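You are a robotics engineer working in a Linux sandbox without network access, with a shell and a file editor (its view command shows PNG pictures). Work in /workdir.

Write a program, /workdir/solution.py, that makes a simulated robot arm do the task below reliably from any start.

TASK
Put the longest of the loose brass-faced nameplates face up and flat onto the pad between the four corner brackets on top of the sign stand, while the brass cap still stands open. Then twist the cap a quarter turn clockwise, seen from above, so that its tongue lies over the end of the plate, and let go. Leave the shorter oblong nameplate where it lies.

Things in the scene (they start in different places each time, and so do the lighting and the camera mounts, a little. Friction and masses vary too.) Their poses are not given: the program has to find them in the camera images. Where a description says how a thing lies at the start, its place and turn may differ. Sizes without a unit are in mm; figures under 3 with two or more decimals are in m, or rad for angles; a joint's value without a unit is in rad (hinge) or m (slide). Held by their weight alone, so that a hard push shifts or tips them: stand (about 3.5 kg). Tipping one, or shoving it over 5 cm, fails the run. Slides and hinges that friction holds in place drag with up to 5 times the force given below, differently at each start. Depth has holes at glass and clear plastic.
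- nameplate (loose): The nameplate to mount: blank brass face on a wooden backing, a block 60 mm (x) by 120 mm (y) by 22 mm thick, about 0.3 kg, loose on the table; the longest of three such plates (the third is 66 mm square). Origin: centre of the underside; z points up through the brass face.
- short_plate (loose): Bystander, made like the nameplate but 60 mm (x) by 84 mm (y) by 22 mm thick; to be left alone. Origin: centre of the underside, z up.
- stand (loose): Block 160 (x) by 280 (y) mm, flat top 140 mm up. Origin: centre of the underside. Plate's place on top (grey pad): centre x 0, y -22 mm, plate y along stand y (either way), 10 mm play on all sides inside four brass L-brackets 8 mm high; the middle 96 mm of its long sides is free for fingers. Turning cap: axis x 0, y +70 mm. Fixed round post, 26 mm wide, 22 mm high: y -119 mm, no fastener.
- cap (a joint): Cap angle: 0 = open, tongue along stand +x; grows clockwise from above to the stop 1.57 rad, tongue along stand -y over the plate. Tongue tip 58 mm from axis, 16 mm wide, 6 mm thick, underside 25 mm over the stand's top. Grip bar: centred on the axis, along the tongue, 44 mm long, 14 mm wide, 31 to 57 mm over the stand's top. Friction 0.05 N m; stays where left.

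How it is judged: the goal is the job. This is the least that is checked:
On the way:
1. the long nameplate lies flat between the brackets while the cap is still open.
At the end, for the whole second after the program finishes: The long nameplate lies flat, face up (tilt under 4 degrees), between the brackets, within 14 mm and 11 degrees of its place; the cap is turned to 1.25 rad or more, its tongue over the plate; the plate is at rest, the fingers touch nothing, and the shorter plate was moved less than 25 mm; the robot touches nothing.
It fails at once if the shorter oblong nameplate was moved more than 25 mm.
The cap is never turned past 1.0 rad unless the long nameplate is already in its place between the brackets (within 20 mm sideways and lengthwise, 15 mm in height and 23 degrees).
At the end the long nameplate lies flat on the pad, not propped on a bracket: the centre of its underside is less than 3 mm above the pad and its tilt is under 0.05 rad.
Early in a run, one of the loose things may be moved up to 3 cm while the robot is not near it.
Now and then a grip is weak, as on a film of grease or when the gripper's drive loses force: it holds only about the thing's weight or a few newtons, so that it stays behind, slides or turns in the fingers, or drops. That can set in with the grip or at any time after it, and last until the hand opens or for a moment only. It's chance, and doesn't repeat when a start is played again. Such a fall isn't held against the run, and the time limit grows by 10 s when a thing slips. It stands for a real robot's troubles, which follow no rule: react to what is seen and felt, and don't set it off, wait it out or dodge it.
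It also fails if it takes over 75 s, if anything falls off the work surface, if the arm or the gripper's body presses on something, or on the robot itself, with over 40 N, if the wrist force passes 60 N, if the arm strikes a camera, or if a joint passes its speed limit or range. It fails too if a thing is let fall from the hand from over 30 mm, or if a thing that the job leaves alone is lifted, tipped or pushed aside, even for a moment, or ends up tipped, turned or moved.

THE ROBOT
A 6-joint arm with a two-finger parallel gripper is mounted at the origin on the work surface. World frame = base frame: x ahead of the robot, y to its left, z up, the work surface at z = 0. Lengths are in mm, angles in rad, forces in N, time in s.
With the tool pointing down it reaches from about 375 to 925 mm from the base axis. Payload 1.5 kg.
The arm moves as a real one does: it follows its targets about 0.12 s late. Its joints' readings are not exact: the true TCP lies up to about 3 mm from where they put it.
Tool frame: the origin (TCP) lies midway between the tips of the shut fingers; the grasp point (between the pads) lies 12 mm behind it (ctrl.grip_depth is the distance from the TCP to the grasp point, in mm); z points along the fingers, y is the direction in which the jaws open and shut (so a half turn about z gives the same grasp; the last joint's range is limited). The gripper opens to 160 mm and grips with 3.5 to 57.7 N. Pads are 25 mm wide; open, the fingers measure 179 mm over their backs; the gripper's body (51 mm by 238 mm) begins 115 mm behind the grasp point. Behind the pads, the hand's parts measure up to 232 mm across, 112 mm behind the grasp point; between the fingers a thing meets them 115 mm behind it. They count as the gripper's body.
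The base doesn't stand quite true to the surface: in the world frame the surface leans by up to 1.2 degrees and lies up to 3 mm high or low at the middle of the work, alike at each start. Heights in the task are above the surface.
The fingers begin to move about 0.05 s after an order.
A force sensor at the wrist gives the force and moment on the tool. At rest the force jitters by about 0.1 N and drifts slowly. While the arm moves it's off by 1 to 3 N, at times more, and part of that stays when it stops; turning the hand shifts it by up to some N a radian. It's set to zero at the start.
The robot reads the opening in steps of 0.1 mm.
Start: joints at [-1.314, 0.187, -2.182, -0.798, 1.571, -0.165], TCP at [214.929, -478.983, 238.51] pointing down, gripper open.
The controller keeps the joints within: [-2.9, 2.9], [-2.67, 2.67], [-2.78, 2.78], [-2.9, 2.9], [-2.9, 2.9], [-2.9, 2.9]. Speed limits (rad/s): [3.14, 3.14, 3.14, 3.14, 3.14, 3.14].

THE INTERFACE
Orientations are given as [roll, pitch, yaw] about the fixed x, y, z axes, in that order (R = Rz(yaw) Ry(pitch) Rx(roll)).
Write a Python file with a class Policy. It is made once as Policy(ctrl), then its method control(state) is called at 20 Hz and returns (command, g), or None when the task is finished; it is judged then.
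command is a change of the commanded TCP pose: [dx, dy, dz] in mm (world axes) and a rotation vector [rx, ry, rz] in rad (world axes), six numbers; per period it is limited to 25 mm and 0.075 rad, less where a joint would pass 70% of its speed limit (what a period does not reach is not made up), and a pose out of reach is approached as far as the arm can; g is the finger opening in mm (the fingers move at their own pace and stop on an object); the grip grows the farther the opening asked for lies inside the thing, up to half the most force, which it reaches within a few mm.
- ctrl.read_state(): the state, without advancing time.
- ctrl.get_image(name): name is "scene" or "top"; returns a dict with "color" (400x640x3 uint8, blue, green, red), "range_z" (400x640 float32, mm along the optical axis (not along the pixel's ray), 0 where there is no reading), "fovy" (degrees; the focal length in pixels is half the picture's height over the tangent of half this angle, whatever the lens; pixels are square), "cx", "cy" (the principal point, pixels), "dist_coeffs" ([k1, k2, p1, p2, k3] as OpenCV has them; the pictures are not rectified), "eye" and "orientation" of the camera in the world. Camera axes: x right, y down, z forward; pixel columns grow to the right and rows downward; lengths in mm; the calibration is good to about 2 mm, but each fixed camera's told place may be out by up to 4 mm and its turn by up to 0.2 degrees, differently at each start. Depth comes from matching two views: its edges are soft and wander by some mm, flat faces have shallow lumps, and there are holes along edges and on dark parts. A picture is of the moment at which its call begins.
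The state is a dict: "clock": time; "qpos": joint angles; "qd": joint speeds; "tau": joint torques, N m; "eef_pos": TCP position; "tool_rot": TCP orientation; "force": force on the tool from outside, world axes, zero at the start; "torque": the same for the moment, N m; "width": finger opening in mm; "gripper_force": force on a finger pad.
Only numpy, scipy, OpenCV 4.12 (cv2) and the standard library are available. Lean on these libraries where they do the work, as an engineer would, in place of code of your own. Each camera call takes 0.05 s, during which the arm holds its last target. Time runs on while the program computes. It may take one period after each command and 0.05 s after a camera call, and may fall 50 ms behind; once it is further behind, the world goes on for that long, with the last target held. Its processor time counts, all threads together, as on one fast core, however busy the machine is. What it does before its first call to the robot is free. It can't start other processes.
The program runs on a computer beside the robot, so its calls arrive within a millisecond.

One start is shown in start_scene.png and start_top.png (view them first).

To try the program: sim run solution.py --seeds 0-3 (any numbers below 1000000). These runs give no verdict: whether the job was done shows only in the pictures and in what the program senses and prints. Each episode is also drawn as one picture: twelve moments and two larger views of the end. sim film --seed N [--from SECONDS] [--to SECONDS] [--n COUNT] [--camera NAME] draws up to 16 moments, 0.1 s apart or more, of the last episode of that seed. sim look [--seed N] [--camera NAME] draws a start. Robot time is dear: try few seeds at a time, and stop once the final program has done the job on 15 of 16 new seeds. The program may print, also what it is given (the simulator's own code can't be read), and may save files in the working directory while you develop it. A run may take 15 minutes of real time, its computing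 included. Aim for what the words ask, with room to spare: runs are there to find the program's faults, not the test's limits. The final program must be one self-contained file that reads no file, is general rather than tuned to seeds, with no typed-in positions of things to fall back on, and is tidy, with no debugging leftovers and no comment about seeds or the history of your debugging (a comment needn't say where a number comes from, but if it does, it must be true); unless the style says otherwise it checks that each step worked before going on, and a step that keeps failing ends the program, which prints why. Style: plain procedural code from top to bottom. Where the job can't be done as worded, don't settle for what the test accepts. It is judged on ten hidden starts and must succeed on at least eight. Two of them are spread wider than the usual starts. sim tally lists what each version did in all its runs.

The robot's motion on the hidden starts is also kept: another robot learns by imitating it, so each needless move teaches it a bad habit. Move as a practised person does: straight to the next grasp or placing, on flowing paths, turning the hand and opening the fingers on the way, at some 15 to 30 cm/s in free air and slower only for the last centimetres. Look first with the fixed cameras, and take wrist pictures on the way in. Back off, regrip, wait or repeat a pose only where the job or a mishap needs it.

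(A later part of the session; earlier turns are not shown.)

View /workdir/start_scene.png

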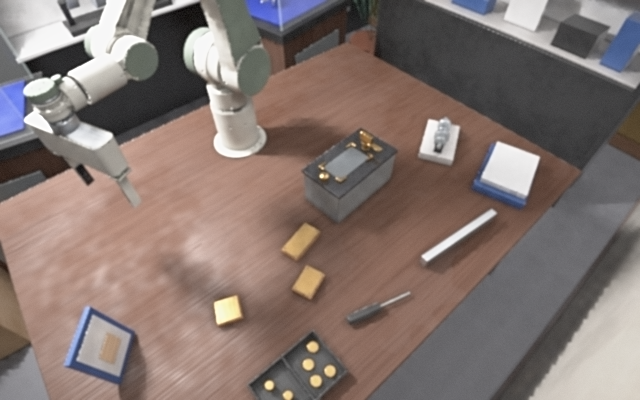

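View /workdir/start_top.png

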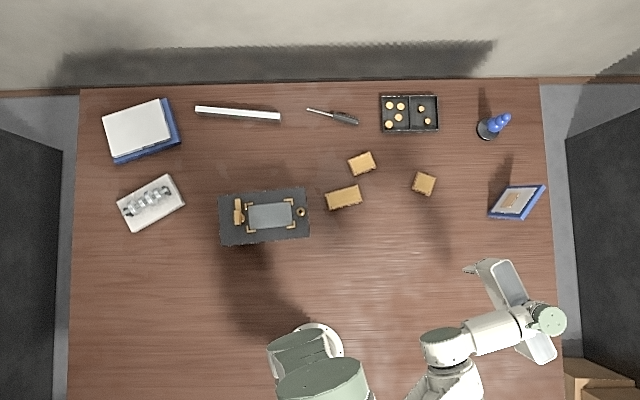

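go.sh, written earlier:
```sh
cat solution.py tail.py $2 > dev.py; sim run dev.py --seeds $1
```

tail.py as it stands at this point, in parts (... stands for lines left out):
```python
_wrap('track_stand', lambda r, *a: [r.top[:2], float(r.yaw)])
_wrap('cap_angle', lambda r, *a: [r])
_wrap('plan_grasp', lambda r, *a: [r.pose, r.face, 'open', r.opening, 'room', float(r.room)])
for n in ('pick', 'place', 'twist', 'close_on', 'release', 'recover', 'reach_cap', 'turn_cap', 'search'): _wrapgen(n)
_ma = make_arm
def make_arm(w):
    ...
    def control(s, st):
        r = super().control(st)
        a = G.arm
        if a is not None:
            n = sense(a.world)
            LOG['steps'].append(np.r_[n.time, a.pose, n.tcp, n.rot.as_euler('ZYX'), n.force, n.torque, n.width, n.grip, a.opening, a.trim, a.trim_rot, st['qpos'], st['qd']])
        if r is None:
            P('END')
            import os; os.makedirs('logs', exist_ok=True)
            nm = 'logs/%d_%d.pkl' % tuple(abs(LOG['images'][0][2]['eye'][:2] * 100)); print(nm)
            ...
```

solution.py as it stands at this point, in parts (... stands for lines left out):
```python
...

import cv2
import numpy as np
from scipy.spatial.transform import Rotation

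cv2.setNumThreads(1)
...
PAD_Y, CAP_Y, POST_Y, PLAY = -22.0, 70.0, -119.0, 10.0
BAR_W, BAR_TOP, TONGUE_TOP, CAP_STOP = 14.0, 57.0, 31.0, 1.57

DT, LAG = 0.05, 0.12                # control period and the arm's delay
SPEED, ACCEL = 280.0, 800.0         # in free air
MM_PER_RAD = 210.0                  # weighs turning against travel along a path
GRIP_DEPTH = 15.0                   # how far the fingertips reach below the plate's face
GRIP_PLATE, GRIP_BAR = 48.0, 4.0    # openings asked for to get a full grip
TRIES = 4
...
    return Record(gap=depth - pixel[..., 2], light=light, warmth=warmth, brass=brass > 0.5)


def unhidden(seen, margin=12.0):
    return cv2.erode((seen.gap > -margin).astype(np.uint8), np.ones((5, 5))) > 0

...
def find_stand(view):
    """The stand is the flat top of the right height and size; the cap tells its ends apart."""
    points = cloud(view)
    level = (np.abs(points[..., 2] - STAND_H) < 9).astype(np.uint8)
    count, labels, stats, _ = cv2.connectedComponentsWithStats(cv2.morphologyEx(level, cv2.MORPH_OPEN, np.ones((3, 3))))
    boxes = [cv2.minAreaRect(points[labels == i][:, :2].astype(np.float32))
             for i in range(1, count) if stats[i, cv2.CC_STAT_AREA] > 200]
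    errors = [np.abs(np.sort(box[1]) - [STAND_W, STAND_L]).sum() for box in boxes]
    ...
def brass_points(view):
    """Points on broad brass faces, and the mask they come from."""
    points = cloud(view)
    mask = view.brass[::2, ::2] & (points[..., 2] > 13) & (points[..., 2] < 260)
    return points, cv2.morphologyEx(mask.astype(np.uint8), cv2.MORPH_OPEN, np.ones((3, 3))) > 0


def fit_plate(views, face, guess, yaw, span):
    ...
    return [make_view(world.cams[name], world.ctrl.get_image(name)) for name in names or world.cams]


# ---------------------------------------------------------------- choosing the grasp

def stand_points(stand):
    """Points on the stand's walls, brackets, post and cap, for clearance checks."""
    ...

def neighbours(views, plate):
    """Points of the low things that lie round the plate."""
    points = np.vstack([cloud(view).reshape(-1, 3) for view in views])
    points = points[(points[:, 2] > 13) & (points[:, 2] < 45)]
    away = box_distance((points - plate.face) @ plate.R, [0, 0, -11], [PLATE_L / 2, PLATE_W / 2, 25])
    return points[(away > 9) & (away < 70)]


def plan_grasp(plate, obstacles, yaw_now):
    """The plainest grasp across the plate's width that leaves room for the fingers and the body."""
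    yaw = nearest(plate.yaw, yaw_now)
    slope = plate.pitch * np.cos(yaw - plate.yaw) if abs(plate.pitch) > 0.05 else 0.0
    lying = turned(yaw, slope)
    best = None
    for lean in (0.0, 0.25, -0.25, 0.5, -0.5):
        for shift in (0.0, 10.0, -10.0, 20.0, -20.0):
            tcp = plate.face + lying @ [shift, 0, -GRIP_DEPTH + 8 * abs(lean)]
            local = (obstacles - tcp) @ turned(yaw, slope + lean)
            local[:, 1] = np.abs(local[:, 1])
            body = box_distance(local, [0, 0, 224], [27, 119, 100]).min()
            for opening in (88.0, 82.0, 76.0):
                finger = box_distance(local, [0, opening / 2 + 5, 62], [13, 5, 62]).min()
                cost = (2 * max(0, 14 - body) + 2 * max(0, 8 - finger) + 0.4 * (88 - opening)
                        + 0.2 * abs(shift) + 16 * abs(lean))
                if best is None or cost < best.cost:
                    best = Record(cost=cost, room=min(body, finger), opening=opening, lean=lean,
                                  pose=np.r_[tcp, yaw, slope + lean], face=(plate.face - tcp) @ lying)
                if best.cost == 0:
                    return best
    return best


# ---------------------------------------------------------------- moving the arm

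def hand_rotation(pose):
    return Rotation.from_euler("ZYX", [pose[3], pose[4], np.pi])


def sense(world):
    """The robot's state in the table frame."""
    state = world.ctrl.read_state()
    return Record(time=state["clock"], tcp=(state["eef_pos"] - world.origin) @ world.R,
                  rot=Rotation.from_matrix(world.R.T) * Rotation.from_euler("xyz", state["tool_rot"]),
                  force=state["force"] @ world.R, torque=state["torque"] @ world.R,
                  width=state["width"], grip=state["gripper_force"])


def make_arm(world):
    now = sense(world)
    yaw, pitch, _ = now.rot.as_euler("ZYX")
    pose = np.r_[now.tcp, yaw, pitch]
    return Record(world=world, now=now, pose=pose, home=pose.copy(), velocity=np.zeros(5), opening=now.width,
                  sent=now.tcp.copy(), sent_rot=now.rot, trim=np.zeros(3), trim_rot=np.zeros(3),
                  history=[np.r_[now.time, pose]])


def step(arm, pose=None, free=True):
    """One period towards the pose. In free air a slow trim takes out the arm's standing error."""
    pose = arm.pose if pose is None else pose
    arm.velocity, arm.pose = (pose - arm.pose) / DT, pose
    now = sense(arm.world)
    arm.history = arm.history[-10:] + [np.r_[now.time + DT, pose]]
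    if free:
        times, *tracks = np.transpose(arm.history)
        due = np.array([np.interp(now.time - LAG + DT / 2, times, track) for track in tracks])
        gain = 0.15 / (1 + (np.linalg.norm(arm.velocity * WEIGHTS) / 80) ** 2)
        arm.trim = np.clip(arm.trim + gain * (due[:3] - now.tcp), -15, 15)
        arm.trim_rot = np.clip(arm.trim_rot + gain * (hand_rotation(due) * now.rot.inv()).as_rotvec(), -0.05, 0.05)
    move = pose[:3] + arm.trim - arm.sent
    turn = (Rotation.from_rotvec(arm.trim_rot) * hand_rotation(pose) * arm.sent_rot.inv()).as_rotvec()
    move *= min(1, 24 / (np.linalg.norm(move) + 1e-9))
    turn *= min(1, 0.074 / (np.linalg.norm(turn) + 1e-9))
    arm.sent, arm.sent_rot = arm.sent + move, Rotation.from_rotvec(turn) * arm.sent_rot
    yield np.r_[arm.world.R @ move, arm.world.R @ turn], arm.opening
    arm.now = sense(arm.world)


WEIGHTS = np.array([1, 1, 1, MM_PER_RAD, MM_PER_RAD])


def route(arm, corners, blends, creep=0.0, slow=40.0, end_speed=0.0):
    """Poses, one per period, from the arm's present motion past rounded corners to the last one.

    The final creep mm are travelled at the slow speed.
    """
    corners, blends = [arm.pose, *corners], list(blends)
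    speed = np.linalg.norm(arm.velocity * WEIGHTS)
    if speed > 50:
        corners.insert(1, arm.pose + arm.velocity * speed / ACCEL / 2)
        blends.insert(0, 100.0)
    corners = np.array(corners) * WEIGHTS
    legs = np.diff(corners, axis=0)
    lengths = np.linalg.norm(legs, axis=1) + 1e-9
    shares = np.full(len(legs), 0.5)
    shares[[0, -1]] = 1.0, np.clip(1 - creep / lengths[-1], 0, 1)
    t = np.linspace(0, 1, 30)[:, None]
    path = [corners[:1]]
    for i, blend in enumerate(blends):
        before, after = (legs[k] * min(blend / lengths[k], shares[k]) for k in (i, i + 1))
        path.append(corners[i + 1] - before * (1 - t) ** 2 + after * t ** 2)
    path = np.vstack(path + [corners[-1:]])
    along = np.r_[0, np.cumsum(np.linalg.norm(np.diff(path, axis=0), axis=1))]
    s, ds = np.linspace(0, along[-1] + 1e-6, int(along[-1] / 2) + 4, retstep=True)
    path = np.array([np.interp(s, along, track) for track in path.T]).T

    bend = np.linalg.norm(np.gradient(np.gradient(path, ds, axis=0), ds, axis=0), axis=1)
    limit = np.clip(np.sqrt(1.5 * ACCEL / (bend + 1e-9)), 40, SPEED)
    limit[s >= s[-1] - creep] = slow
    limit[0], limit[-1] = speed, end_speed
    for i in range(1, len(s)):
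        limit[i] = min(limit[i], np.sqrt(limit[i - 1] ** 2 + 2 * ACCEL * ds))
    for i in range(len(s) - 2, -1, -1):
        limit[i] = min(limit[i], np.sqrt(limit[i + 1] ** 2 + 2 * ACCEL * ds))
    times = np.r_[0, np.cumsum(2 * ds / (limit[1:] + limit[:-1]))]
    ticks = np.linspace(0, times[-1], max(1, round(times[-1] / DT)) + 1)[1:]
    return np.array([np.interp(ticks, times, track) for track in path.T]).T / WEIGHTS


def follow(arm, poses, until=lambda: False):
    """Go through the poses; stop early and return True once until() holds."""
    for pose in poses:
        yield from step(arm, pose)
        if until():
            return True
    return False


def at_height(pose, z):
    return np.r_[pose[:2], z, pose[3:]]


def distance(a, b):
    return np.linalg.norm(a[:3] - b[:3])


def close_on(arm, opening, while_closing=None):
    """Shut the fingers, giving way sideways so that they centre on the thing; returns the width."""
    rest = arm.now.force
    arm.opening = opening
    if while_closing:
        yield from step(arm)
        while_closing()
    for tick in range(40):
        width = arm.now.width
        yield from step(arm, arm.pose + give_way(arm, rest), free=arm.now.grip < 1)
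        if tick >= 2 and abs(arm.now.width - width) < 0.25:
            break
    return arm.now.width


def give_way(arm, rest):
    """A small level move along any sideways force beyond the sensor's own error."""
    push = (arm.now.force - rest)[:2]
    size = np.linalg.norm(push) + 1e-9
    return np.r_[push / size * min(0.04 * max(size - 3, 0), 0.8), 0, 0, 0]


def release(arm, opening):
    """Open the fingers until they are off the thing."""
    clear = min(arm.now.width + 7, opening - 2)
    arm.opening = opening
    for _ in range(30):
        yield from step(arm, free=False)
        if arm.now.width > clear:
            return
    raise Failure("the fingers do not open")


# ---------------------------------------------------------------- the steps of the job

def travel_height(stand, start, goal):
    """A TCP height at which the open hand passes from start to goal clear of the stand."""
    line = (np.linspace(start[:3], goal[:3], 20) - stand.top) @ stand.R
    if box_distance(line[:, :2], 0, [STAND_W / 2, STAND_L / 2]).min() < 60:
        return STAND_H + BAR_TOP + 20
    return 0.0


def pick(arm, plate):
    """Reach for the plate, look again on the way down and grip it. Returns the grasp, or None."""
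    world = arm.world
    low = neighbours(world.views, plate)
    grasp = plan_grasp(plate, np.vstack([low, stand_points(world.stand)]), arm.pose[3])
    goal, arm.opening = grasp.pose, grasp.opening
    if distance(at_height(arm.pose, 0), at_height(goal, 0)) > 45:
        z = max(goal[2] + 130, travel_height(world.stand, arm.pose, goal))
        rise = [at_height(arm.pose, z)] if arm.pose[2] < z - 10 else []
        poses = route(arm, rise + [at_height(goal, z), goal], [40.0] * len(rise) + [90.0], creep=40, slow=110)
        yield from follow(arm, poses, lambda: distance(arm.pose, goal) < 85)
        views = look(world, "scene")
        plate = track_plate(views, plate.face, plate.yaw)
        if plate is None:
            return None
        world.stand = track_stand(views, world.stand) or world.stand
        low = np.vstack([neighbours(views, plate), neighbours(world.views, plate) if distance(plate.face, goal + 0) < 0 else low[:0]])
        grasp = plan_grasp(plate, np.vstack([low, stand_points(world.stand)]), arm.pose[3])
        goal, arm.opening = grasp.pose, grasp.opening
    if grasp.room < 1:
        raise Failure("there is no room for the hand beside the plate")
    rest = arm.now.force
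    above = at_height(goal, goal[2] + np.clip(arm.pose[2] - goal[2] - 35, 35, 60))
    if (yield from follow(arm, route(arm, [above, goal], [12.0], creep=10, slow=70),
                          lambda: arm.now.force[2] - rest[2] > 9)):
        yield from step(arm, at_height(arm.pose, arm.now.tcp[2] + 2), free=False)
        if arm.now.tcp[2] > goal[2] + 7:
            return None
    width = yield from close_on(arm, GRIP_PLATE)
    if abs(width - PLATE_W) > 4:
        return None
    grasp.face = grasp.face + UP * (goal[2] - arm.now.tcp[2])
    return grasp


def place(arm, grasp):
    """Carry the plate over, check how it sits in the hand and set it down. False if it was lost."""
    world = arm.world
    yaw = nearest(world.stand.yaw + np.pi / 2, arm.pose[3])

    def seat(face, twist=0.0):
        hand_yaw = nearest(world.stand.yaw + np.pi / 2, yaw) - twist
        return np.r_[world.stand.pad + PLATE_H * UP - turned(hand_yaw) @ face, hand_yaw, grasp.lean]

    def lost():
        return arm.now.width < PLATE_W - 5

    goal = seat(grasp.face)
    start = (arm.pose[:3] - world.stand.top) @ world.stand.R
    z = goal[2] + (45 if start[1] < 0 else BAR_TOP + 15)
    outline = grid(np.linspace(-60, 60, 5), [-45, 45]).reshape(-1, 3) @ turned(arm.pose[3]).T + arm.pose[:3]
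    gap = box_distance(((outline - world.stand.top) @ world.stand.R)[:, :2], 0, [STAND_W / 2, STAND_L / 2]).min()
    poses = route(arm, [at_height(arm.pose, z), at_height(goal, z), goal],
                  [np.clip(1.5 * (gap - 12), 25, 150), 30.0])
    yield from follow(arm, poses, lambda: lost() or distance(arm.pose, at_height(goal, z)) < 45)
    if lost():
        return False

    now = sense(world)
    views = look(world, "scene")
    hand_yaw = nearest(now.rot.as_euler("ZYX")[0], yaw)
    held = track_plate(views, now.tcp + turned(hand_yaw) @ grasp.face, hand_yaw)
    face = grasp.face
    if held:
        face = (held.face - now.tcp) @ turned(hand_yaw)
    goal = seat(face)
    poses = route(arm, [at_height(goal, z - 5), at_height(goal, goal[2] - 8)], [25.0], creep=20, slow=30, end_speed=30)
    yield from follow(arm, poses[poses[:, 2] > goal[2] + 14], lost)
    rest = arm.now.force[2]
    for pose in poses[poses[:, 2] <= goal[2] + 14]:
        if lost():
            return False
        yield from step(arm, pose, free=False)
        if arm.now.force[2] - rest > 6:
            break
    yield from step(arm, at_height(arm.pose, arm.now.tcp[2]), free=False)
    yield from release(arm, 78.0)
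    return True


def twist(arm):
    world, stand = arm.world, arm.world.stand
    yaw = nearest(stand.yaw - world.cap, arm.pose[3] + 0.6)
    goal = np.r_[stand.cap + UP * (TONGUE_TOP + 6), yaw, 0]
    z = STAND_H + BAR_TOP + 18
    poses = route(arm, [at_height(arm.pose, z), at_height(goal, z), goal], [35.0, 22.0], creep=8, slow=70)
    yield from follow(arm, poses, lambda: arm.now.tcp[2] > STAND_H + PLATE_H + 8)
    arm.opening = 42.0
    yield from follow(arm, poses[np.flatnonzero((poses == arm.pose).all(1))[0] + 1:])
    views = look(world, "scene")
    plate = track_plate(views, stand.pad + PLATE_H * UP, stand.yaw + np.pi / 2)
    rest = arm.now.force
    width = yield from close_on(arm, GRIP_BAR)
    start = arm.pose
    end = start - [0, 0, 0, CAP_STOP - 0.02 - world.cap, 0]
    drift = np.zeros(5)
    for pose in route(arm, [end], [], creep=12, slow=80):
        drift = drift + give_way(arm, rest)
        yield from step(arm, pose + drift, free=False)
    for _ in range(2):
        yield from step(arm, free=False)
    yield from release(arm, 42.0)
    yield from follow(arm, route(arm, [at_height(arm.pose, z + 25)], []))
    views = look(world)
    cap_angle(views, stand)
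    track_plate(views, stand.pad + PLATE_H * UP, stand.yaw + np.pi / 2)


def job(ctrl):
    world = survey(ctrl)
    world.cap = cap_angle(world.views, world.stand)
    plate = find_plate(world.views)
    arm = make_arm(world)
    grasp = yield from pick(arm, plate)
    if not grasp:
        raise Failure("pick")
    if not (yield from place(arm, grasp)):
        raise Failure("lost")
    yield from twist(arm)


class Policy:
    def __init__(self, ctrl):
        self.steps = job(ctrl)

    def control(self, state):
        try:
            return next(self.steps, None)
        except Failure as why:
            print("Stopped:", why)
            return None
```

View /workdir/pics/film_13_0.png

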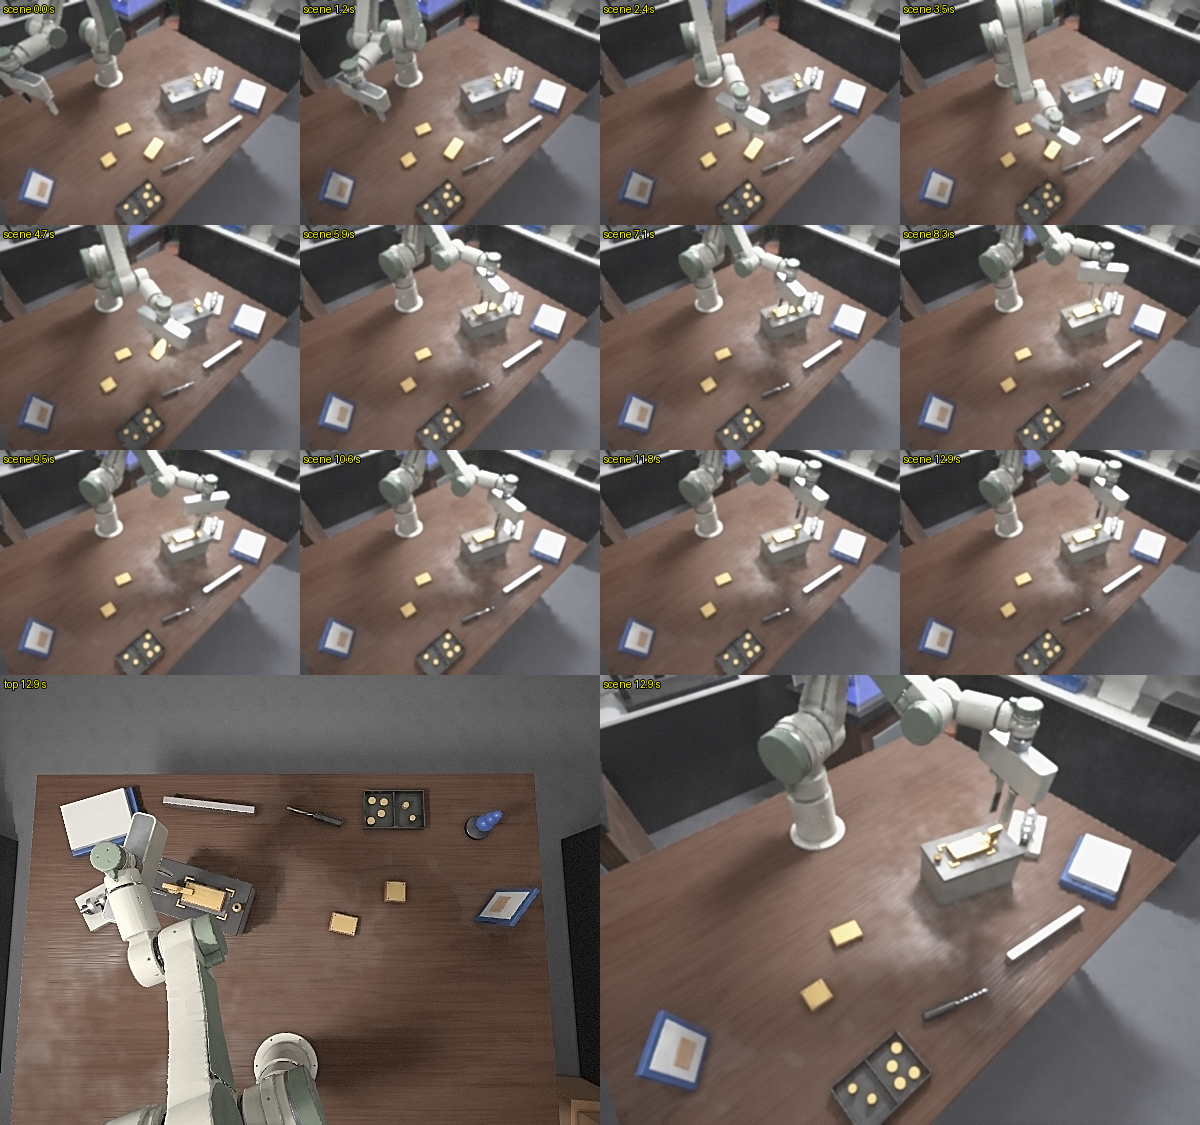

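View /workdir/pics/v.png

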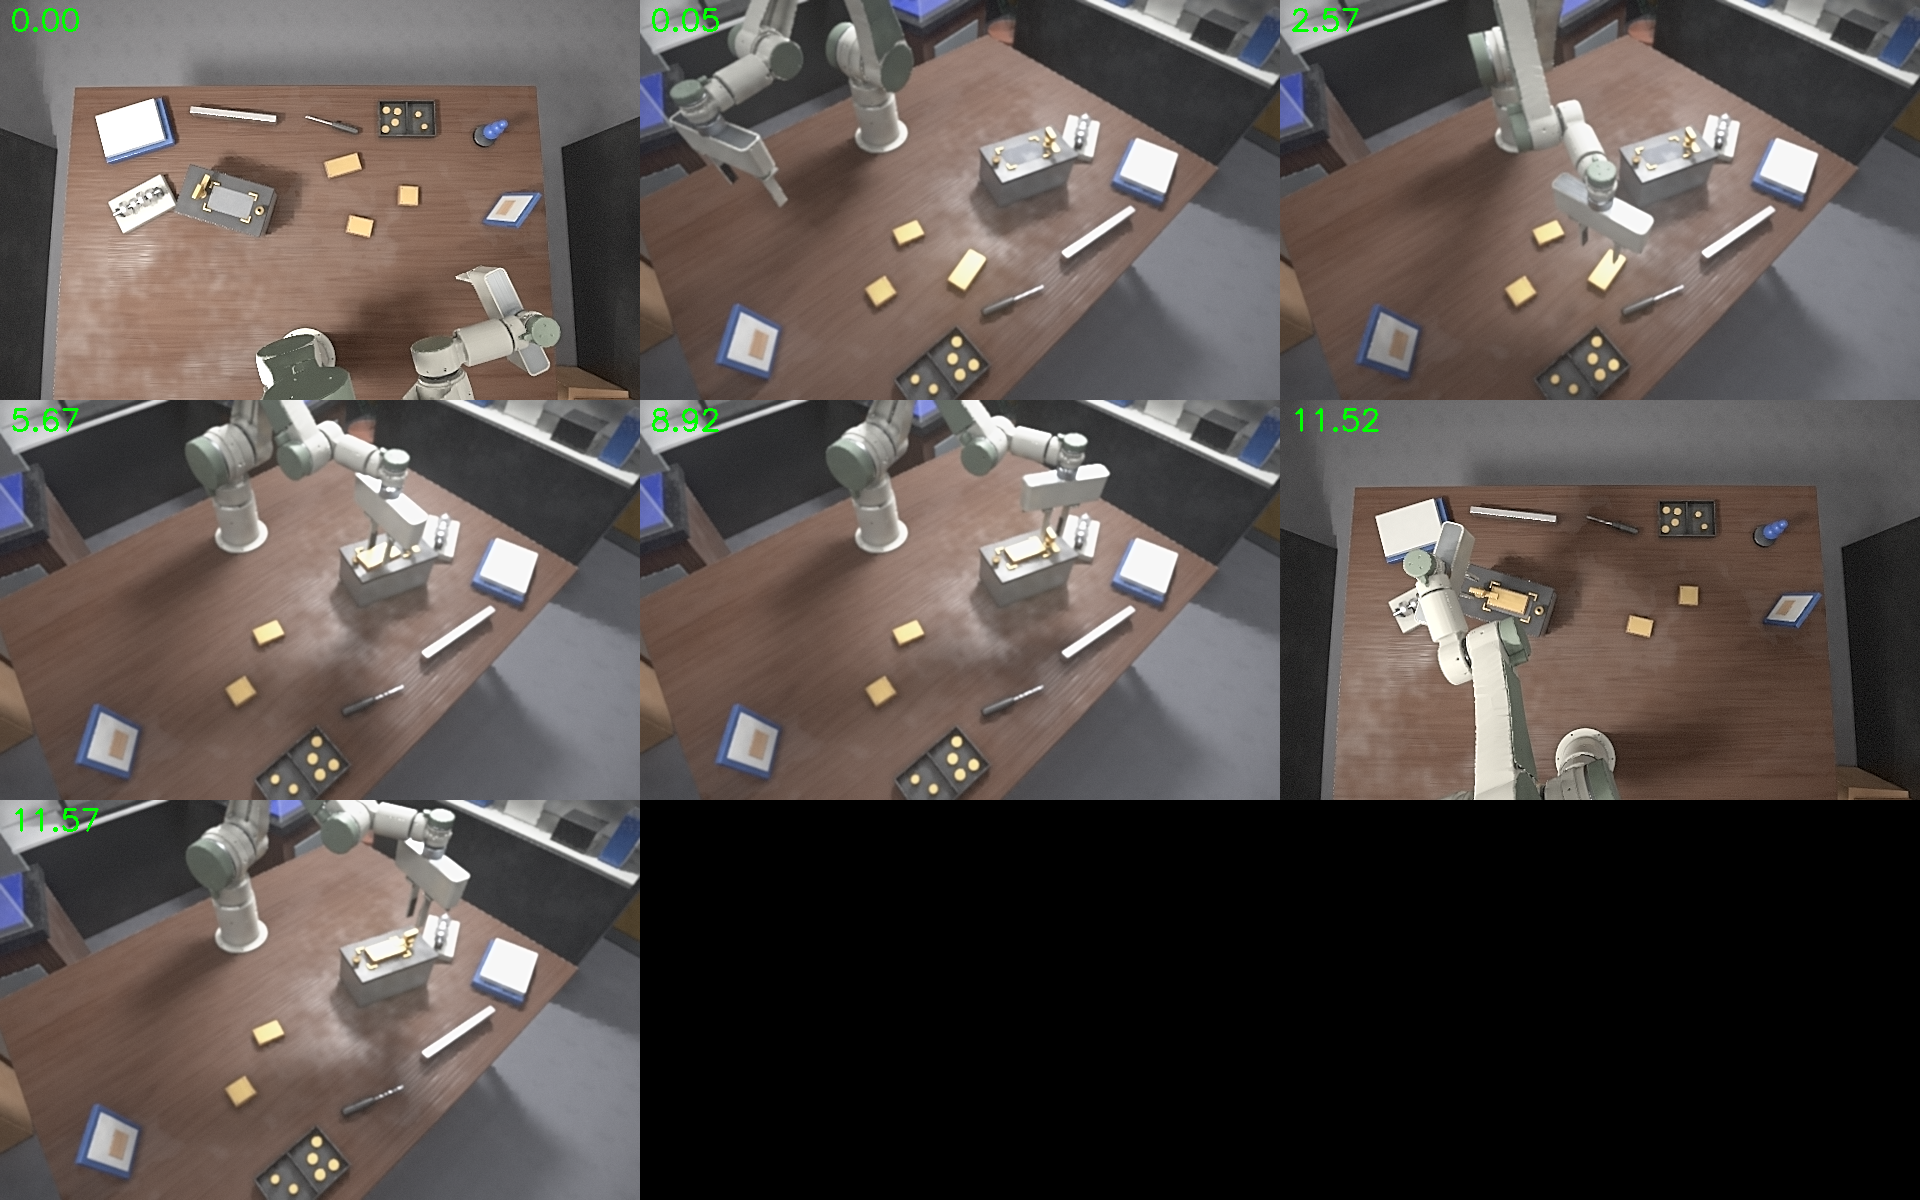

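```bash
cd /workdir; python3 - <<'E'
s=open('solution.py').read()
a=s.index('# ---------------------------------------------------------------- moving the arm')
s=s[:a]
s=s.replace('''DT, LAG = 0.05, 0.12                # control period and the arm's delay
SPEED, ACCEL = 280.0, 800.0         # in free air
MM_PER_RAD = 210.0                  # weighs turning against travel along a path
''','''START_TCP = np.array([214.929, -478.983, 238.51])   # the robot's commanded start, pointing down
DT, LAG = 0.05, 0.11                # control period and the arm's delay
SPEED, ACCEL = 270.0, 700.0         # in free air
WEIGHTS = np.array([1, 1, 1, 200, 200])             # mm of path per unit of each pose coordinate
OVER_CAP = STAND_H + BAR_TOP + 18   # TCP height that clears everything on the stand
''').replace("TRIES = 4","TRIES = 5")
s=s.replace('''    points = np.vstack([cloud(view).reshape(-1, 3) for view in views])
    points = points[(points[:, 2] > 13) & (points[:, 2] < 45)]
''','''    points = np.vstack([p[broad((p[..., 2] > 12) & (p[..., 2] < 45))] for p in map(cloud, views)])
''')
s=s.replace('''    mask = view.brass[::2, ::2] & (points[..., 2] > 13) & (points[..., 2] < 260)
    return points, cv2.morphologyEx(mask.astype(np.uint8), cv2.MORPH_OPEN, np.ones((3, 3))) > 0
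''','''    return points, broad(view.brass[::2, ::2] & (points[..., 2] > 13) & (points[..., 2] < 300))
''')
s=s.replace('''    level = (np.abs(points[..., 2] - STAND_H) < 9).astype(np.uint8)
    count, labels, stats, _ = cv2.connectedComponentsWithStats(cv2.morphologyEx(level, cv2.MORPH_OPEN, np.ones((3, 3))))
''','''    level = broad(np.abs(points[..., 2] - STAND_H) < 9)
    count, labels, stats, _ = cv2.connectedComponentsWithStats(level.astype(np.uint8))
''')
s=s.replace('''def unhidden(''','''def broad(mask):
    """The mask without its thin parts, such as the fringes at soft depth edges."""
    return cv2.morphologyEx(mask.astype(np.uint8), cv2.MORPH_OPEN, np.ones((3, 3))) > 0


def unhidden(''')
s=s.replace('''# ---------------------------------------------------------------- choosing the grasp
''','''def update_stand(world, views):
    """Follow the stand if it has been moved; small differences are only noise."""
    old, new = world.stand, track_stand(views, world.stand)
    if new and (np.linalg.norm(new.pad - old.pad) > 3 or abs(new.yaw - old.yaw) > 0.04):
        world.stand = new


# ---------------------------------------------------------------- choosing the grasp
''')
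a=s.index('def plan_grasp')
s=s[:a]+'''def plan_grasp(plate, obstacles, yaw_now):
    """The plainest grasp across the plate's width that leaves room for the fingers and the body."""
    yaw = nearest(plate.yaw, yaw_now)
    slope = plate.pitch * np.cos(yaw - plate.yaw) if abs(plate.pitch) > 0.08 else 0.0
    lying = turned(yaw, slope)
    options = sorted((16 * abs(lean) + 0.2 * abs(shift) + 1.5 * (GRIP_DEPTH - depth), lean, shift, depth)
                     for lean in (0, 0.25, -0.25, 0.5, -0.5) for shift in (0, 10, -10, 20, -20)
                     for depth in (GRIP_DEPTH, GRIP_DEPTH - 5))
    best = Record(cost=np.inf)
    for oddness, lean, shift, depth in options:
        if oddness >= best.cost:
            break
        tcp = plate.face + lying @ [shift, 0, 8 * abs(lean) - depth]
        local = (obstacles - tcp) @ turned(yaw, slope + lean)
        local[:, 1] = np.abs(local[:, 1])
        body = box_distance(local, [0, 0, 224], [27, 119, 100]).min()
        for opening in (88.0, 82.0, 76.0, 70.0):
            finger = box_distance(local, [0, opening / 2 + 5, 62], [13, 5, 62]).min()
            cost = oddness + 2 * max(0, 14 - body) + 2 * max(0, 8 - finger) + 0.04 * (88 - opening) ** 2
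            if cost < best.cost:
                best = Record(cost=cost, room=min(body, finger), opening=opening, lean=lean,
                              pose=np.r_[tcp, yaw, slope + lean], face=(plate.face - tcp) @ lying)
    return best


'''
s+='''# ---------------------------------------------------------------- moving the arm

def hand_rotation(pose):
    return Rotation.from_euler("ZYX", [pose[3], pose[4], np.pi])


def at_height(pose, z):
    return np.r_[pose[:2], z, pose[3:]]


def sense(world):
    """The robot's state in the table frame."""
    state = world.ctrl.read_state()
    return Record(time=state["clock"], tcp=(state["eef_pos"] - world.origin) @ world.R,
                  rot=Rotation.from_matrix(world.R.T) * Rotation.from_euler("xyz", state["tool_rot"]),
                  force=state["force"] @ world.R, torque=state["torque"] @ world.R,
                  width=state["width"], grip=state["gripper_force"])


def make_arm(world):
    now = sense(world)
    yaw = now.rot.as_euler("ZYX")[0]
    pose = np.r_[(START_TCP - world.origin) @ world.R, yaw, 0]
    return Record(world=world, now=now, pose=pose, home=pose, velocity=np.zeros(5), opening=now.width,
                  sent=pose[:3], sent_rot=Rotation.from_matrix(world.R.T) * hand_rotation(pose),
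                  trim=np.zeros(3), history=[np.r_[now.time, pose[:3]]])


def step(arm, pose=None, free=True):
    """One period towards the pose. In free air a slow trim takes out the arm's standing error."""
    pose = arm.pose if pose is None else pose
    arm.velocity, arm.pose = (pose - arm.pose) / DT, pose
    now = sense(arm.world)
    arm.history = arm.history[-10:] + [np.r_[now.time + DT, pose[:3]]]
    if free:
        times, *tracks = np.transpose(arm.history)
        due = np.array([np.interp(now.time - LAG, times, track) for track in tracks])
        gain = 0.06 / (1 + (np.linalg.norm(arm.velocity * WEIGHTS) / 80) ** 2)
        arm.trim = np.clip(arm.trim + gain * (due - now.tcp), -20, 20)
    move = pose[:3] + arm.trim - arm.sent
    turn = (hand_rotation(pose) * arm.sent_rot.inv()).as_rotvec()
    move *= min(1, 24 / (np.linalg.norm(move) + 1e-9))
    turn *= min(1, 0.074 / (np.linalg.norm(turn) + 1e-9))
    arm.sent, arm.sent_rot = arm.sent + move, Rotation.from_rotvec(turn) * arm.sent_rot
    yield np.r_[arm.world.R @ move, arm.world.R @ turn], arm.opening
    arm.now = sense(arm.world)


def rounded(corners, blends):
    """A polyline through the corners, the inner ones rounded over the given lengths."""
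    corners = np.array(corners)
    legs = np.diff(corners, axis=0)
    lengths = np.linalg.norm(legs * WEIGHTS, axis=1) + 1e-9
    shares = np.r_[1.0, np.full(max(len(legs) - 2, 0), 0.5), 0.7]
    t = np.linspace(0, 1, 40)[:, None]
    path = [corners[:1]]
    for i, blend in enumerate(blends):
        before, after = (legs[k] * min(blend / lengths[k], shares[k]) for k in (i, i + 1))
        path.append(corners[i + 1] - before * (1 - t) ** 2 + after * t ** 2)
    return np.vstack(path + [corners[-1:]])


def timed(path, speed=0.0, creep=0.0, slow=60.0):
    """Poses along the path, one per period, from the given speed to rest; the last creep mm go slowly."""
    along = np.r_[0, np.cumsum(np.linalg.norm(np.diff(path, axis=0) * WEIGHTS, axis=1))]
    s, ds = np.linspace(0, along[-1] + 1e-6, int(along[-1]) + 4, retstep=True)
    path = np.array([np.interp(s, along, track) for track in path.T]).T
    heading = gaussian_filter1d(np.gradient(path * WEIGHTS, ds, axis=0), 5, axis=0, mode="nearest")
    bend = np.linalg.norm(np.gradient(heading, ds, axis=0), axis=1)
    limit = np.minimum(np.sqrt(1.3 * ACCEL / (bend + 1e-9)), SPEED)
    limit[s >= s[-1] - creep] = slow
    limit[0], limit[-1] = speed, 0.0
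    gain = 2 * ACCEL * s
    squared = np.minimum.accumulate(limit ** 2 - gain) + gain
    squared = np.minimum.accumulate((squared + gain)[::-1])[::-1] - gain
    limit = np.sqrt(np.maximum(squared, 0))
    times = np.r_[0, np.cumsum(2 * ds / (limit[1:] + limit[:-1] + 1e-6))]
    ticks = np.linspace(0, times[-1], max(1, round(times[-1] / DT)) + 1)[1:]
    return np.array([np.interp(ticks, times, track) for track in path.T]).T


def arc(start, z, goal, up, down):
    """Up to height z, across and down to the goal, with the two bends rounded over up and down mm."""
    if start[2] > z - 5:
        return rounded([start, at_height(goal, z), goal], [down])
    return rounded([start, at_height(start, z), at_height(goal, z), goal], [up, down])


def steered(arm, poses, goal, above, **timing):
    """The rest of a path, bent to end at a new goal; the change is complete that far above the goal."""
    path = np.vstack([arm.pose, poses])
    along = np.r_[0, np.cumsum(np.linalg.norm(np.diff(path, axis=0) * WEIGHTS, axis=1))]
    s = np.linspace(0, along[-1], 100)
    path = np.array([np.interp(s, along, track) for track in path.T]).T
    share = np.clip(s / max(s[-1] - above, s[-1] / 3), 0, 1)[:, None]
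    path += (goal - path[-1]) * share ** 2 * (3 - 2 * share)
    return timed(path, np.linalg.norm(poses[0] * WEIGHTS - arm.pose * WEIGHTS) / DT / 1.5, **timing)


def follow(arm, poses, until=lambda: False):
    """Go through the poses; stop early and return True once until() holds."""
    for pose in poses:
        yield from step(arm, pose)
        if until():
            return True
    return False


def split_for_picture(poses, left):
    """Split a path where that many mm are left. Half a step's lead evens out the camera's pause."""
    to_go = np.cumsum(np.linalg.norm(np.diff(poses, axis=0) * WEIGHTS, axis=1)[::-1])[::-1]
    k = int(np.clip((to_go > left).sum(), 0, len(poses) - 4))
    return np.vstack([poses[:k], poses[k:k + 2].mean(0)]), poses[k + 2:]


def halt(arm):
    """Brake to a stop; a descent is cut off where the hand is."""
    velocity = arm.velocity.copy()
    if velocity[2] < 0:
        arm.pose, velocity[2] = at_height(arm.pose, arm.now.tcp[2]), 0
    count = int(np.linalg.norm(velocity * WEIGHTS) / (1.5 * ACCEL) / DT) + 1
    for share in np.linspace(1, 0, count + 1)[1:]:
        yield from step(arm, arm.pose + velocity * share * DT, free=False)


def rise(arm, z):
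    if arm.pose[2] < z - 2:
        yield from follow(arm, timed(np.array([arm.pose, at_height(arm.pose, z)])))


def give_way(arm, rest):
    """A small level move along any sideways force beyond the sensor's own error."""
    push = (arm.now.force - rest)[:2]
    size = np.linalg.norm(push) + 1e-9
    return np.r_[push / size * min(0.05 * max(size - 3, 0), 0.8), 0, 0, 0]


def close_on(arm, opening, width):
    """Shut the fingers, giving way sideways; True if they hold something of that width."""
    rest = arm.now.force
    arm.opening = opening
    for tick in range(40):
        before = arm.now.width
        yield from step(arm, arm.pose + give_way(arm, rest), free=False)
        if tick >= 3 and abs(arm.now.width - before) < 0.25:
            break
    return abs(arm.now.width - width) < 4


def release(arm, opening):
    """Open the fingers and wait until they are off the thing."""
    clear = min(arm.now.width + 3, opening - 2)
    arm.opening = opening
    for _ in range(30):
        yield from step(arm, free=False)
        if arm.now.width > clear:
            return
    raise Failure("the fingers do not open")


# ---------------------------------------------------------------- the steps of the job

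def gap_to_stand(stand, points):
    return box_distance(((points - stand.top) @ stand.R)[:, :2], 0, [STAND_W / 2, STAND_L / 2]).min()


def pick(arm, plate):
    """Reach for the plate, look again on the way down and grip it. Returns the grasp, or None."""
    world = arm.world
    low = neighbours(world.views, plate)
    grasp = plan_grasp(plate, np.vstack([low, stand_points(world.stand)]), arm.pose[3])
    arm.opening = grasp.opening
    across = np.linalg.norm((grasp.pose - arm.pose)[:2])
    z = grasp.pose[2] + np.clip(across, 45, 140)
    if across > 30 and gap_to_stand(world.stand, np.linspace(arm.pose[:3], grasp.pose[:3], 20)) < 30:
        z = max(z, OVER_CAP)
    poses = timed(arc(arm.pose, z, grasp.pose, 30, 0.6 * (z - grasp.pose[2])), creep=12)
    if across > 45:
        first, poses = split_for_picture(poses, 110)
        yield from follow(arm, first)
        views = look(world, "scene")
        seen = track_plate(views, plate.face, plate.yaw)
        if seen is None:
            return None
        update_stand(world, views)
        if np.linalg.norm(seen.face - plate.face) > 5 or abs(np.sin(seen.yaw - plate.yaw)) > 0.08:
            plate = seen
        grasp = plan_grasp(plate, np.vstack([low, neighbours(views, plate), stand_points(world.stand)]), arm.pose[3])
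        arm.opening = grasp.opening
        poses = steered(arm, poses, grasp.pose, 35, creep=12)
    if grasp.room < 1:
        raise Failure("there is no room for the hand beside the plate")

    rest = arm.now.force[2]
    if (yield from follow(arm, poses, lambda: arm.now.force[2] - rest > 9)):
        yield from halt(arm)
        if arm.now.tcp[2] > grasp.pose[2] + 6:
            return None
    arm.opening = GRIP_PLATE
    yield from step(arm)
    update_stand(world, look(world))
    if not (yield from close_on(arm, GRIP_PLATE, PLATE_W)):
        return None
    grasp.face = grasp.face + UP * (grasp.pose[2] - arm.now.tcp[2])
    return grasp


def seat_pose(stand, yaw_now, face, lean, tilt=0.0):
    """The hand pose that lays the plate on the pad.

    face is the plate's face centre from the TCP, tilt how far it has turned in the fingers.
    """
    yaw = nearest(stand.yaw + np.pi / 2, yaw_now)
    return np.r_[stand.pad + PLATE_H * UP - turned(yaw, -tilt) @ face, yaw, lean - tilt]


def place(arm, grasp):
    """Carry the plate over, see how it sits in the hand and set it down. False if it was lost."""
    world = arm.world

    def lost():
        return arm.now.width < PLATE_W - 4 or arm.now.grip < 0.5

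    def snagged():
        return np.linalg.norm(arm.now.force - rest) > 16

    for height in (45, 95):
        rest = arm.now.force
        goal = seat_pose(world.stand, arm.pose[3], grasp.face, grasp.lean)
        passes_cap = (arm.pose[:3] - world.stand.pad) @ world.stand.R[:, 1] > 15
        z = max(goal[2] + height + 30 * passes_cap, arm.pose[2] + 25)
        outline = grid(np.linspace(-60, 60, 5), [-40, 40]).reshape(-1, 3) @ turned(arm.pose[3]).T + arm.pose[:3]
        bend = np.clip(1.5 * (gap_to_stand(world.stand, outline) - 12), 20, 150)
        first, poses = split_for_picture(timed(arc(arm.pose, z, goal, bend, 32)), z - goal[2] + 45)
        if not (yield from follow(arm, first, lambda: lost() or snagged())):
            break
        if lost():
            return False
        yield from step(arm, np.r_[arm.history[-6][1:], arm.pose[3:]], free=False)
        yield from follow(arm, [arm.pose] * 4)
    else:
        raise Failure("the plate keeps catching on something on the way to the stand")

    now = arm.now
    yaw = nearest(now.rot.as_euler("ZYX")[0], arm.pose[3])
    held = track_plate(look(world, "scene"), now.tcp + turned(yaw) @ grasp.face, yaw)
    if held:
        tilt = held.pitch - (now.rot.as_euler("ZYX")[1] - grasp.lean)
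        goal = seat_pose(world.stand, yaw, (held.face - now.tcp) @ turned(yaw), grasp.lean, tilt * (abs(tilt) > 0.1))

    forces = []
    for pose in steered(arm, poses, at_height(goal, goal[2] - 6), 22, creep=12, slow=22):
        yield from step(arm, pose, free=pose[2] > goal[2] + 10)
        if lost():
            return False
        forces.append(arm.now.force[2])
        if forces[-1] - np.median(forces) > (3.5 if arm.now.tcp[2] < goal[2] + 7 else 7):
            break
    yield from halt(arm)
    yield from release(arm, 76.0)
    return True


def reach_cap(arm, angle):
    """Move the fingers round the cap's grip bar, unless on the way the plate is not seen in its place."""
    stand = arm.world.stand
    goal = np.r_[stand.cap + UP * (TONGUE_TOP + 6), nearest(stand.yaw - angle, stand.yaw - 0.6), 0]
    poses = timed(arc(arm.pose, OVER_CAP, goal, 35, 22), creep=8)
    first, poses = split_for_picture(poses, 110)
    for pose in first:
        if arm.now.tcp[2] > STAND_H + PLATE_H + 8:
            arm.opening = 42.0
        yield from step(arm, pose)
    arm.opening = 42.0
    plate = track_plate(look(arm.world, "scene"), stand.pad + PLATE_H * UP, stand.yaw + np.pi / 2)
    if not (arm.world.seated or plate and seated(plate, stand)):
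        return False
    rest = arm.now.force[2]
    return not (yield from follow(arm, poses, lambda: arm.now.force[2] - rest > 9))


def turn_cap(arm, angle):
    """Grip the bar, turn it clockwise to just short of its stop, let go and lift off."""
    rest = arm.now
    if (yield from close_on(arm, GRIP_BAR, BAR_W)):
        end = arm.pose - [0, 0, 0, CAP_STOP - 0.015 - angle, 0]
        drift = np.zeros(5)
        for pose in [*timed(np.array([arm.pose, end]), creep=10, slow=80), end, end]:
            drift += give_way(arm, rest.force)
            yield from step(arm, pose + drift, free=False)
            if arm.now.torque[2] - rest.torque[2] > 0.6:
                arm.pose[3] = nearest(arm.now.rot.as_euler("ZYX")[0], pose[3])
                break
    yield from release(arm, 42.0)
    yield from rise(arm, OVER_CAP + 10)


def search(arm, last):
    """After a mishap: stop, lift the open hand clear and find the plate, stepping aside if it is hidden."""
    world = arm.world
    arm.opening = 88.0
    yield from halt(arm)
    yield from rise(arm, OVER_CAP + 10 if gap_to_stand(world.stand, arm.pose[None, :3]) < 10 else 85)
    for aside in (0, 220, 600):
        away = arm.home - arm.pose
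        share = min(1, aside / (np.linalg.norm(away[:2]) + 1e-9))
        if aside:
            goal = at_height(arm.pose + share * away, max(arm.home[2], arm.pose[2]))
            yield from follow(arm, timed(rounded([arm.pose, at_height(arm.pose, goal[2]), goal], [40])))
        yield from follow(arm, [arm.pose] * 2)
        world.views = look(world)
        update_stand(world, world.views)
        plate = track_plate(world.views, last.face, last.yaw)
        plate = plate if plate and plate.support > 0.6 else find_plate(world.views)
        angle = cap_angle(world.views, world.stand)
        world.cap = world.cap if angle is None else angle
        if plate:
            return plate
    raise Failure("the long plate is nowhere to be seen face up")


def job(ctrl):
    world = survey(ctrl)
    world.cap, plate = cap_angle(world.views, world.stand), find_plate(world.views)
    if plate is None or world.cap is None:
        raise Failure("the long plate or the cap is not to be seen")
    arm = make_arm(world)

    for _ in range(TRIES):
        placed = world.seated = seated(plate, world.stand)
        if not placed:
            if world.cap > 0.8:
                raise Failure("the cap is shut but the plate is not under it")
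            grasp = yield from pick(arm, plate)
            placed = grasp is not None and (yield from place(arm, grasp))
        if placed and (yield from reach_cap(arm, world.cap)):
            break
        plate = yield from search(arm, plate)
    else:
        raise Failure("the plate could not be seated and the cap reached in %d tries" % TRIES)

    world.seated = True
    for _ in range(TRIES):
        yield from turn_cap(arm, world.cap)
        views = look(world)
        world.cap = cap_angle(views, world.stand)
        if world.cap is None or world.cap > 1.4:
            return
        yield from reach_cap(arm, world.cap)
    raise Failure("the cap does not turn")


class Policy:
    def __init__(self, ctrl):
        self.steps = job(ctrl)

    def control(self, state):
        try:
            return next(self.steps, None)
        except Failure as why:
            print("Stopped:", why)
            return None
'''
s=s.replace("from scipy.spatial","from scipy.ndimage import gaussian_filter1d\nfrom scipy.spatial")
open('solution.py','w').write(s)
E
sed -i 's/a.trim_rot/np.zeros(3)/' tail.py
python3 - <<'E'
s=open('/workdir/tail.py').read()
s=s.replace("            P('END')\n","""            P('END')
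            if a is not None:
                v = look(a.world); st_ = track_stand(v, a.world.stand)
                track_plate(v, a.world.stand.pad + PLATE_H * UP, a.world.stand.yaw + np.pi/2)
""").replace("'close_on', 'release', ","'close_on', ")
open('/workdir/tail.py','w').write(s)
E
bash go.sh 1-4
```

```text
seed 1: ran (12.44 s, 0.14 s of it while the program computed)
  peaks (forces smoothed over 0.04 s; joint_speed as a share of its limit): {'wrist_N': 9.1, 'joint_speed': 0.43}
  printed:
     0.10 track_stand [645.69 188.04] 0.259
     0.17 track_stand [648.78 181.91] 0.261
     0.17 track_stand [647.09 185.18] 0.259
     0.17 cap_angle 0.060
     0.24 find_plate [ 442.87 -221.18   20.92] [ 1.22 -0.01  0.9 ]
     0.24 > pick
     0.24 plan_grasp [ 442.87 -221.18    5.92   -1.93    0.  ] [ 0.  0. 15.] open 88.000 room 264.545
     1.99 track_plate [ 442.97 -222.3    21.88] [ 1.2  -0.01  0.94]
     1.99 track_stand [647.03 185.42] 0.259
     1.99 plan_grasp [ 442.87 -221.18    5.92   -1.93    0.  ] [ 0.  0. 15.] open 88.000 room 264.545
     2.79 track_stand [646.35 185.51] 0.264
     2.79 > close_on
     2.99 < close_on True [ 444.14 -222.4     7.41] F [-0.27 -0.03  0.68] w 59.777
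     2.99 < pick ok [ 444.14 -222.4     7.41] F [-0.27 -0.03  0.68] w 59.777
     2.99 > place
     5.19 track_plate [609.47  89.86 209.14] [-1.5   0.01  0.66] rel [-60.8  -60.48  69.14] -0.187
     6.29 < place True [654.03 163.05 145.11] F [-0.59 -0.18 -0.5 ] w 64.184
     6.29 > reach_cap
     7.74 track_plate [655.63 164.69 161.04] [ 1.83 -0.01  0.93] rel [ 3.   -0.   21.04] 0.000
     8.39 < reach_cap True [628.9  252.03 180.63] F [ 0.18  1.22 -0.54] w 42.036
     8.39 > turn_cap
     8.39 > close_on
     8.69 < close_on True [630.47 250.11 177.42] F [-2.11 -4.76  3.84] w 13.899
    10.94 < turn_cap None [630.36 248.97 222.53] F [0.2  0.75 2.17] w 42.036
    11.04 cap_angle 1.580
    11.04 END
    11.14 track_stand [643.95 184.53] 0.284
    11.14 track_plate [652.73 163.92 161.01] [1.84 0.01 0.87] rel [ 0.    0.   21.01] 0.010
    logs/37596_3903.pkl
seed 2: ran (12.61 s, 0.16 s of it while the program computed)
  peaks (forces smoothed over 0.04 s; joint_speed as a share of its limit): {'wrist_N': 9.65, 'joint_speed': 0.42}
  printed:
     0.10 track_stand [626.34 126.96] -0.240
     0.16 track_stand [619.2  127.36] -0.257
     0.16 track_stand [622.16 127.22] -0.245
     0.16 cap_angle 0.200
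     0.26 find_plate [ 699.06 -108.28   21.2 ] [ 1.32 -0.02  0.83]
     0.26 > pick
     0.26 plan_grasp [ 699.06 -108.28    6.2    -1.82    0.  ] [ 0.  0. 15.] open 88.000 room 35.330
     2.86 track_plate [ 700.68 -104.83   21.83] [ 1.33 -0.03  0.65]
     2.86 track_stand [632.05 155.41] -0.245
     2.86 plan_grasp [ 699.06 -108.28    6.2    -1.82    0.  ] [ 0.  0. 15.] open 88.000 room 34.546
     3.66 track_stand [631.89 154.07] -0.245
     3.66 > close_on
     3.86 < close_on True [ 700.51 -108.98    8.33] F [-0.88 -0.18  0.89] w 59.664
     3.86 < pick ok [ 700.51 -108.98    8.33] F [-0.88 -0.18  0.89] w 59.664
     3.86 > place
     5.56 track_plate [656.4   53.61 208.09] [-1.82  0.    0.53] rel [ 48.35 -70.84  68.09] -0.001
     6.66 < place True [621.89 132.   147.71] F [-0.95 -0.72 -0.66] w 64.071
     6.66 > reach_cap
     8.01 track_plate [628.87 134.47 161.79] [ 1.33 -0.    0.92] rel [ 2.    0.92 21.79] -0.000
     8.66 < reach_cap True [648.33 221.92 179.8 ] F [ 0.14  0.2  -0.98] w 42.036
     8.66 > turn_cap
     8.66 > close_on
     8.96 < close_on True [650.18 220.64 177.47] F [ 2.99 -3.37 -2.42] w 13.899
    11.11 < turn_cap None [649.01 218.7  223.15] F [-0.75  0.13  2.1 ] w 42.036
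    11.21 cap_angle 1.540
    11.21 END
    11.31 track_stand [631.22 156.81] -0.228
    11.31 track_plate [628.72 134.86 161.84] [ 1.32 -0.01  0.86] rel [ 1.76  1.26 21.84] -0.010
    logs/38565_2113.pkl
seed 3: ran (12.12 s, 0.12 s of it while the program computed)
  peaks (forces smoothed over 0.04 s; joint_speed as a share of its limit): {'wrist_N': 15.07, 'joint_speed': 0.44}
  printed:
     0.10 track_stand [527.64 118.52] 0.051
     0.16 track_stand [524.56 121.04] 0.052
     0.16 track_stand [526.35 119.21] 0.051
     0.16 cap_angle 0.160
     0.22 find_plate [ 470.   -403.31   21.12] [1.49 0.   0.92]
     0.22 > pick
     0.22 plan_grasp [ 470.   -403.31    6.12   -1.65    0.  ] [ 0.  0. 15.] open 88.000 room 349.094
     1.62 track_plate [ 472.07 -404.29   21.96] [ 1.46 -0.04  0.96]
     1.62 track_stand [526.2 119.7] 0.051
     1.62 plan_grasp [ 470.   -403.31    6.12   -1.65    0.  ] [ 0.  0. 15.] open 88.000 room 349.094
     2.47 track_stand [526.33 119.58] 0.051
     2.47 > close_on
     2.67 < close_on True [ 471.01 -404.7     7.98] F [-0.18  0.23 -0.04] w 59.777
     2.67 < pick ok [ 471.01 -404.7     7.98] F [-0.18  0.23 -0.04] w 59.777
     2.67 > place
     5.07 track_plate [520.2    9.89 209.91] [-1.55 -0.01  0.53] rel [-11.68 -86.86  69.91] -0.034
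     6.12 < place True [525.56  97.26 148.66] F [-0.58 -0.31 -0.75] w 64.184
     6.12 > reach_cap
     7.47 track_plate [530.43  98.26 161.13] [1.64 0.01 0.97] rel [ 3.01  0.87 21.13] 0.020
     8.17 < reach_cap True [522.89 188.69 181.56] F [-0.22 -0.14 -0.86] w 42.036
     8.17 > turn_cap
     8.17 > close_on
     8.47 < close_on True [523.58 190.25 177.83] F [ 1.55  2.32 -2.65] w 13.899
    10.62 < turn_cap None [522.27 189.11 221.44] F [-0.02 -0.86  0.66] w 42.036
    10.72 cap_angle 1.540
    10.72 END
    10.82 track_stand [525.06 119.89] 0.051
    10.82 track_plate [529.48  99.41 161.92] [ 1.64 -0.02  0.83] rel [ 2.12  2.08 21.92] 0.020
    logs/39891_3806.pkl
seed 4: ran (11.62 s, 0.17 s of it while the program computed)
  peaks (forces smoothed over 0.04 s; joint_speed as a share of its limit): {'wrist_N': 8.12, 'joint_speed': 0.43}
  printed:
     0.10 track_stand [667.06 142.88] -0.249
     0.15 track_stand [666.93 143.76] -0.256
     0.15 track_stand [667.15 143.24] -0.249
     0.15 cap_angle 0.240
     0.27 find_plate [440.52 -65.21  21.25] [ 1.52 -0.03  0.87]
     0.27 > pick
     0.27 plan_grasp [440.52 -65.21   6.25  -1.62   0.  ] [ 0.  0. 15.] open 88.000 room 68.305
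     2.37 track_plate [441.36 -66.61  21.15] [ 1.55 -0.01  0.93]
     2.37 track_stand [666.75 143.  ] -0.249
     2.37 plan_grasp [440.52 -65.21   6.25  -1.62   0.  ] [ 0.  0. 15.] open 88.000 room 68.305
     3.17 track_stand [667.03 142.76] -0.249
     3.17 > close_on
     3.37 < close_on True [441.8  -65.99   7.42] F [1.23 0.46 0.6 ] w 59.777
     3.37 < pick ok [441.8  -65.99   7.42] F [1.23 0.46 0.6 ] w 59.777
     3.37 > place
     5.07 track_plate [600.84  58.4  205.1 ] [-1.9   0.03  0.5 ] rel [-43.34 -76.58  65.1 ] -0.081
     5.77 < place True [661.58 135.35 153.07] F [-0.29  0.39 -0.28] w 64.184
     5.77 > reach_cap
     7.02 track_plate [661.93 133.49 164.58] [ 1.3  -0.07  0.95] rel [-2.66 11.27 24.58] -0.021
     7.72 < reach_cap True [683.49 210.44 179.41] F [ 0.47 -0.03 -0.63] w 42.036
     7.72 > turn_cap
     7.72 > close_on
     8.02 < close_on True [685.39 212.75 177.82] F [ 3.47  2.84 -1.77] w 13.899
    10.12 < turn_cap None [686.01 212.47 222.81] F [-0.07  0.7   1.47] w 42.036
    10.22 cap_angle 1.520
    10.22 END
    10.32 track_stand [667.21 141.42] -0.249
    10.32 track_plate [654.68 129.2  161.92] [ 1.4  -0.01  0.84] rel [-8.63  5.32 21.92] 0.080
    logs/37662_5186.pkl
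seed 1 drawn, picture: /workdir/pics/film_17_1.png
seed 2 drawn, picture: /workdir/pics/film_17_2.png
seed 3 drawn, picture: /workdir/pics/film_17_3.png
seed 4 drawn, picture: /workdir/pics/film_17_4.png
4 run
```

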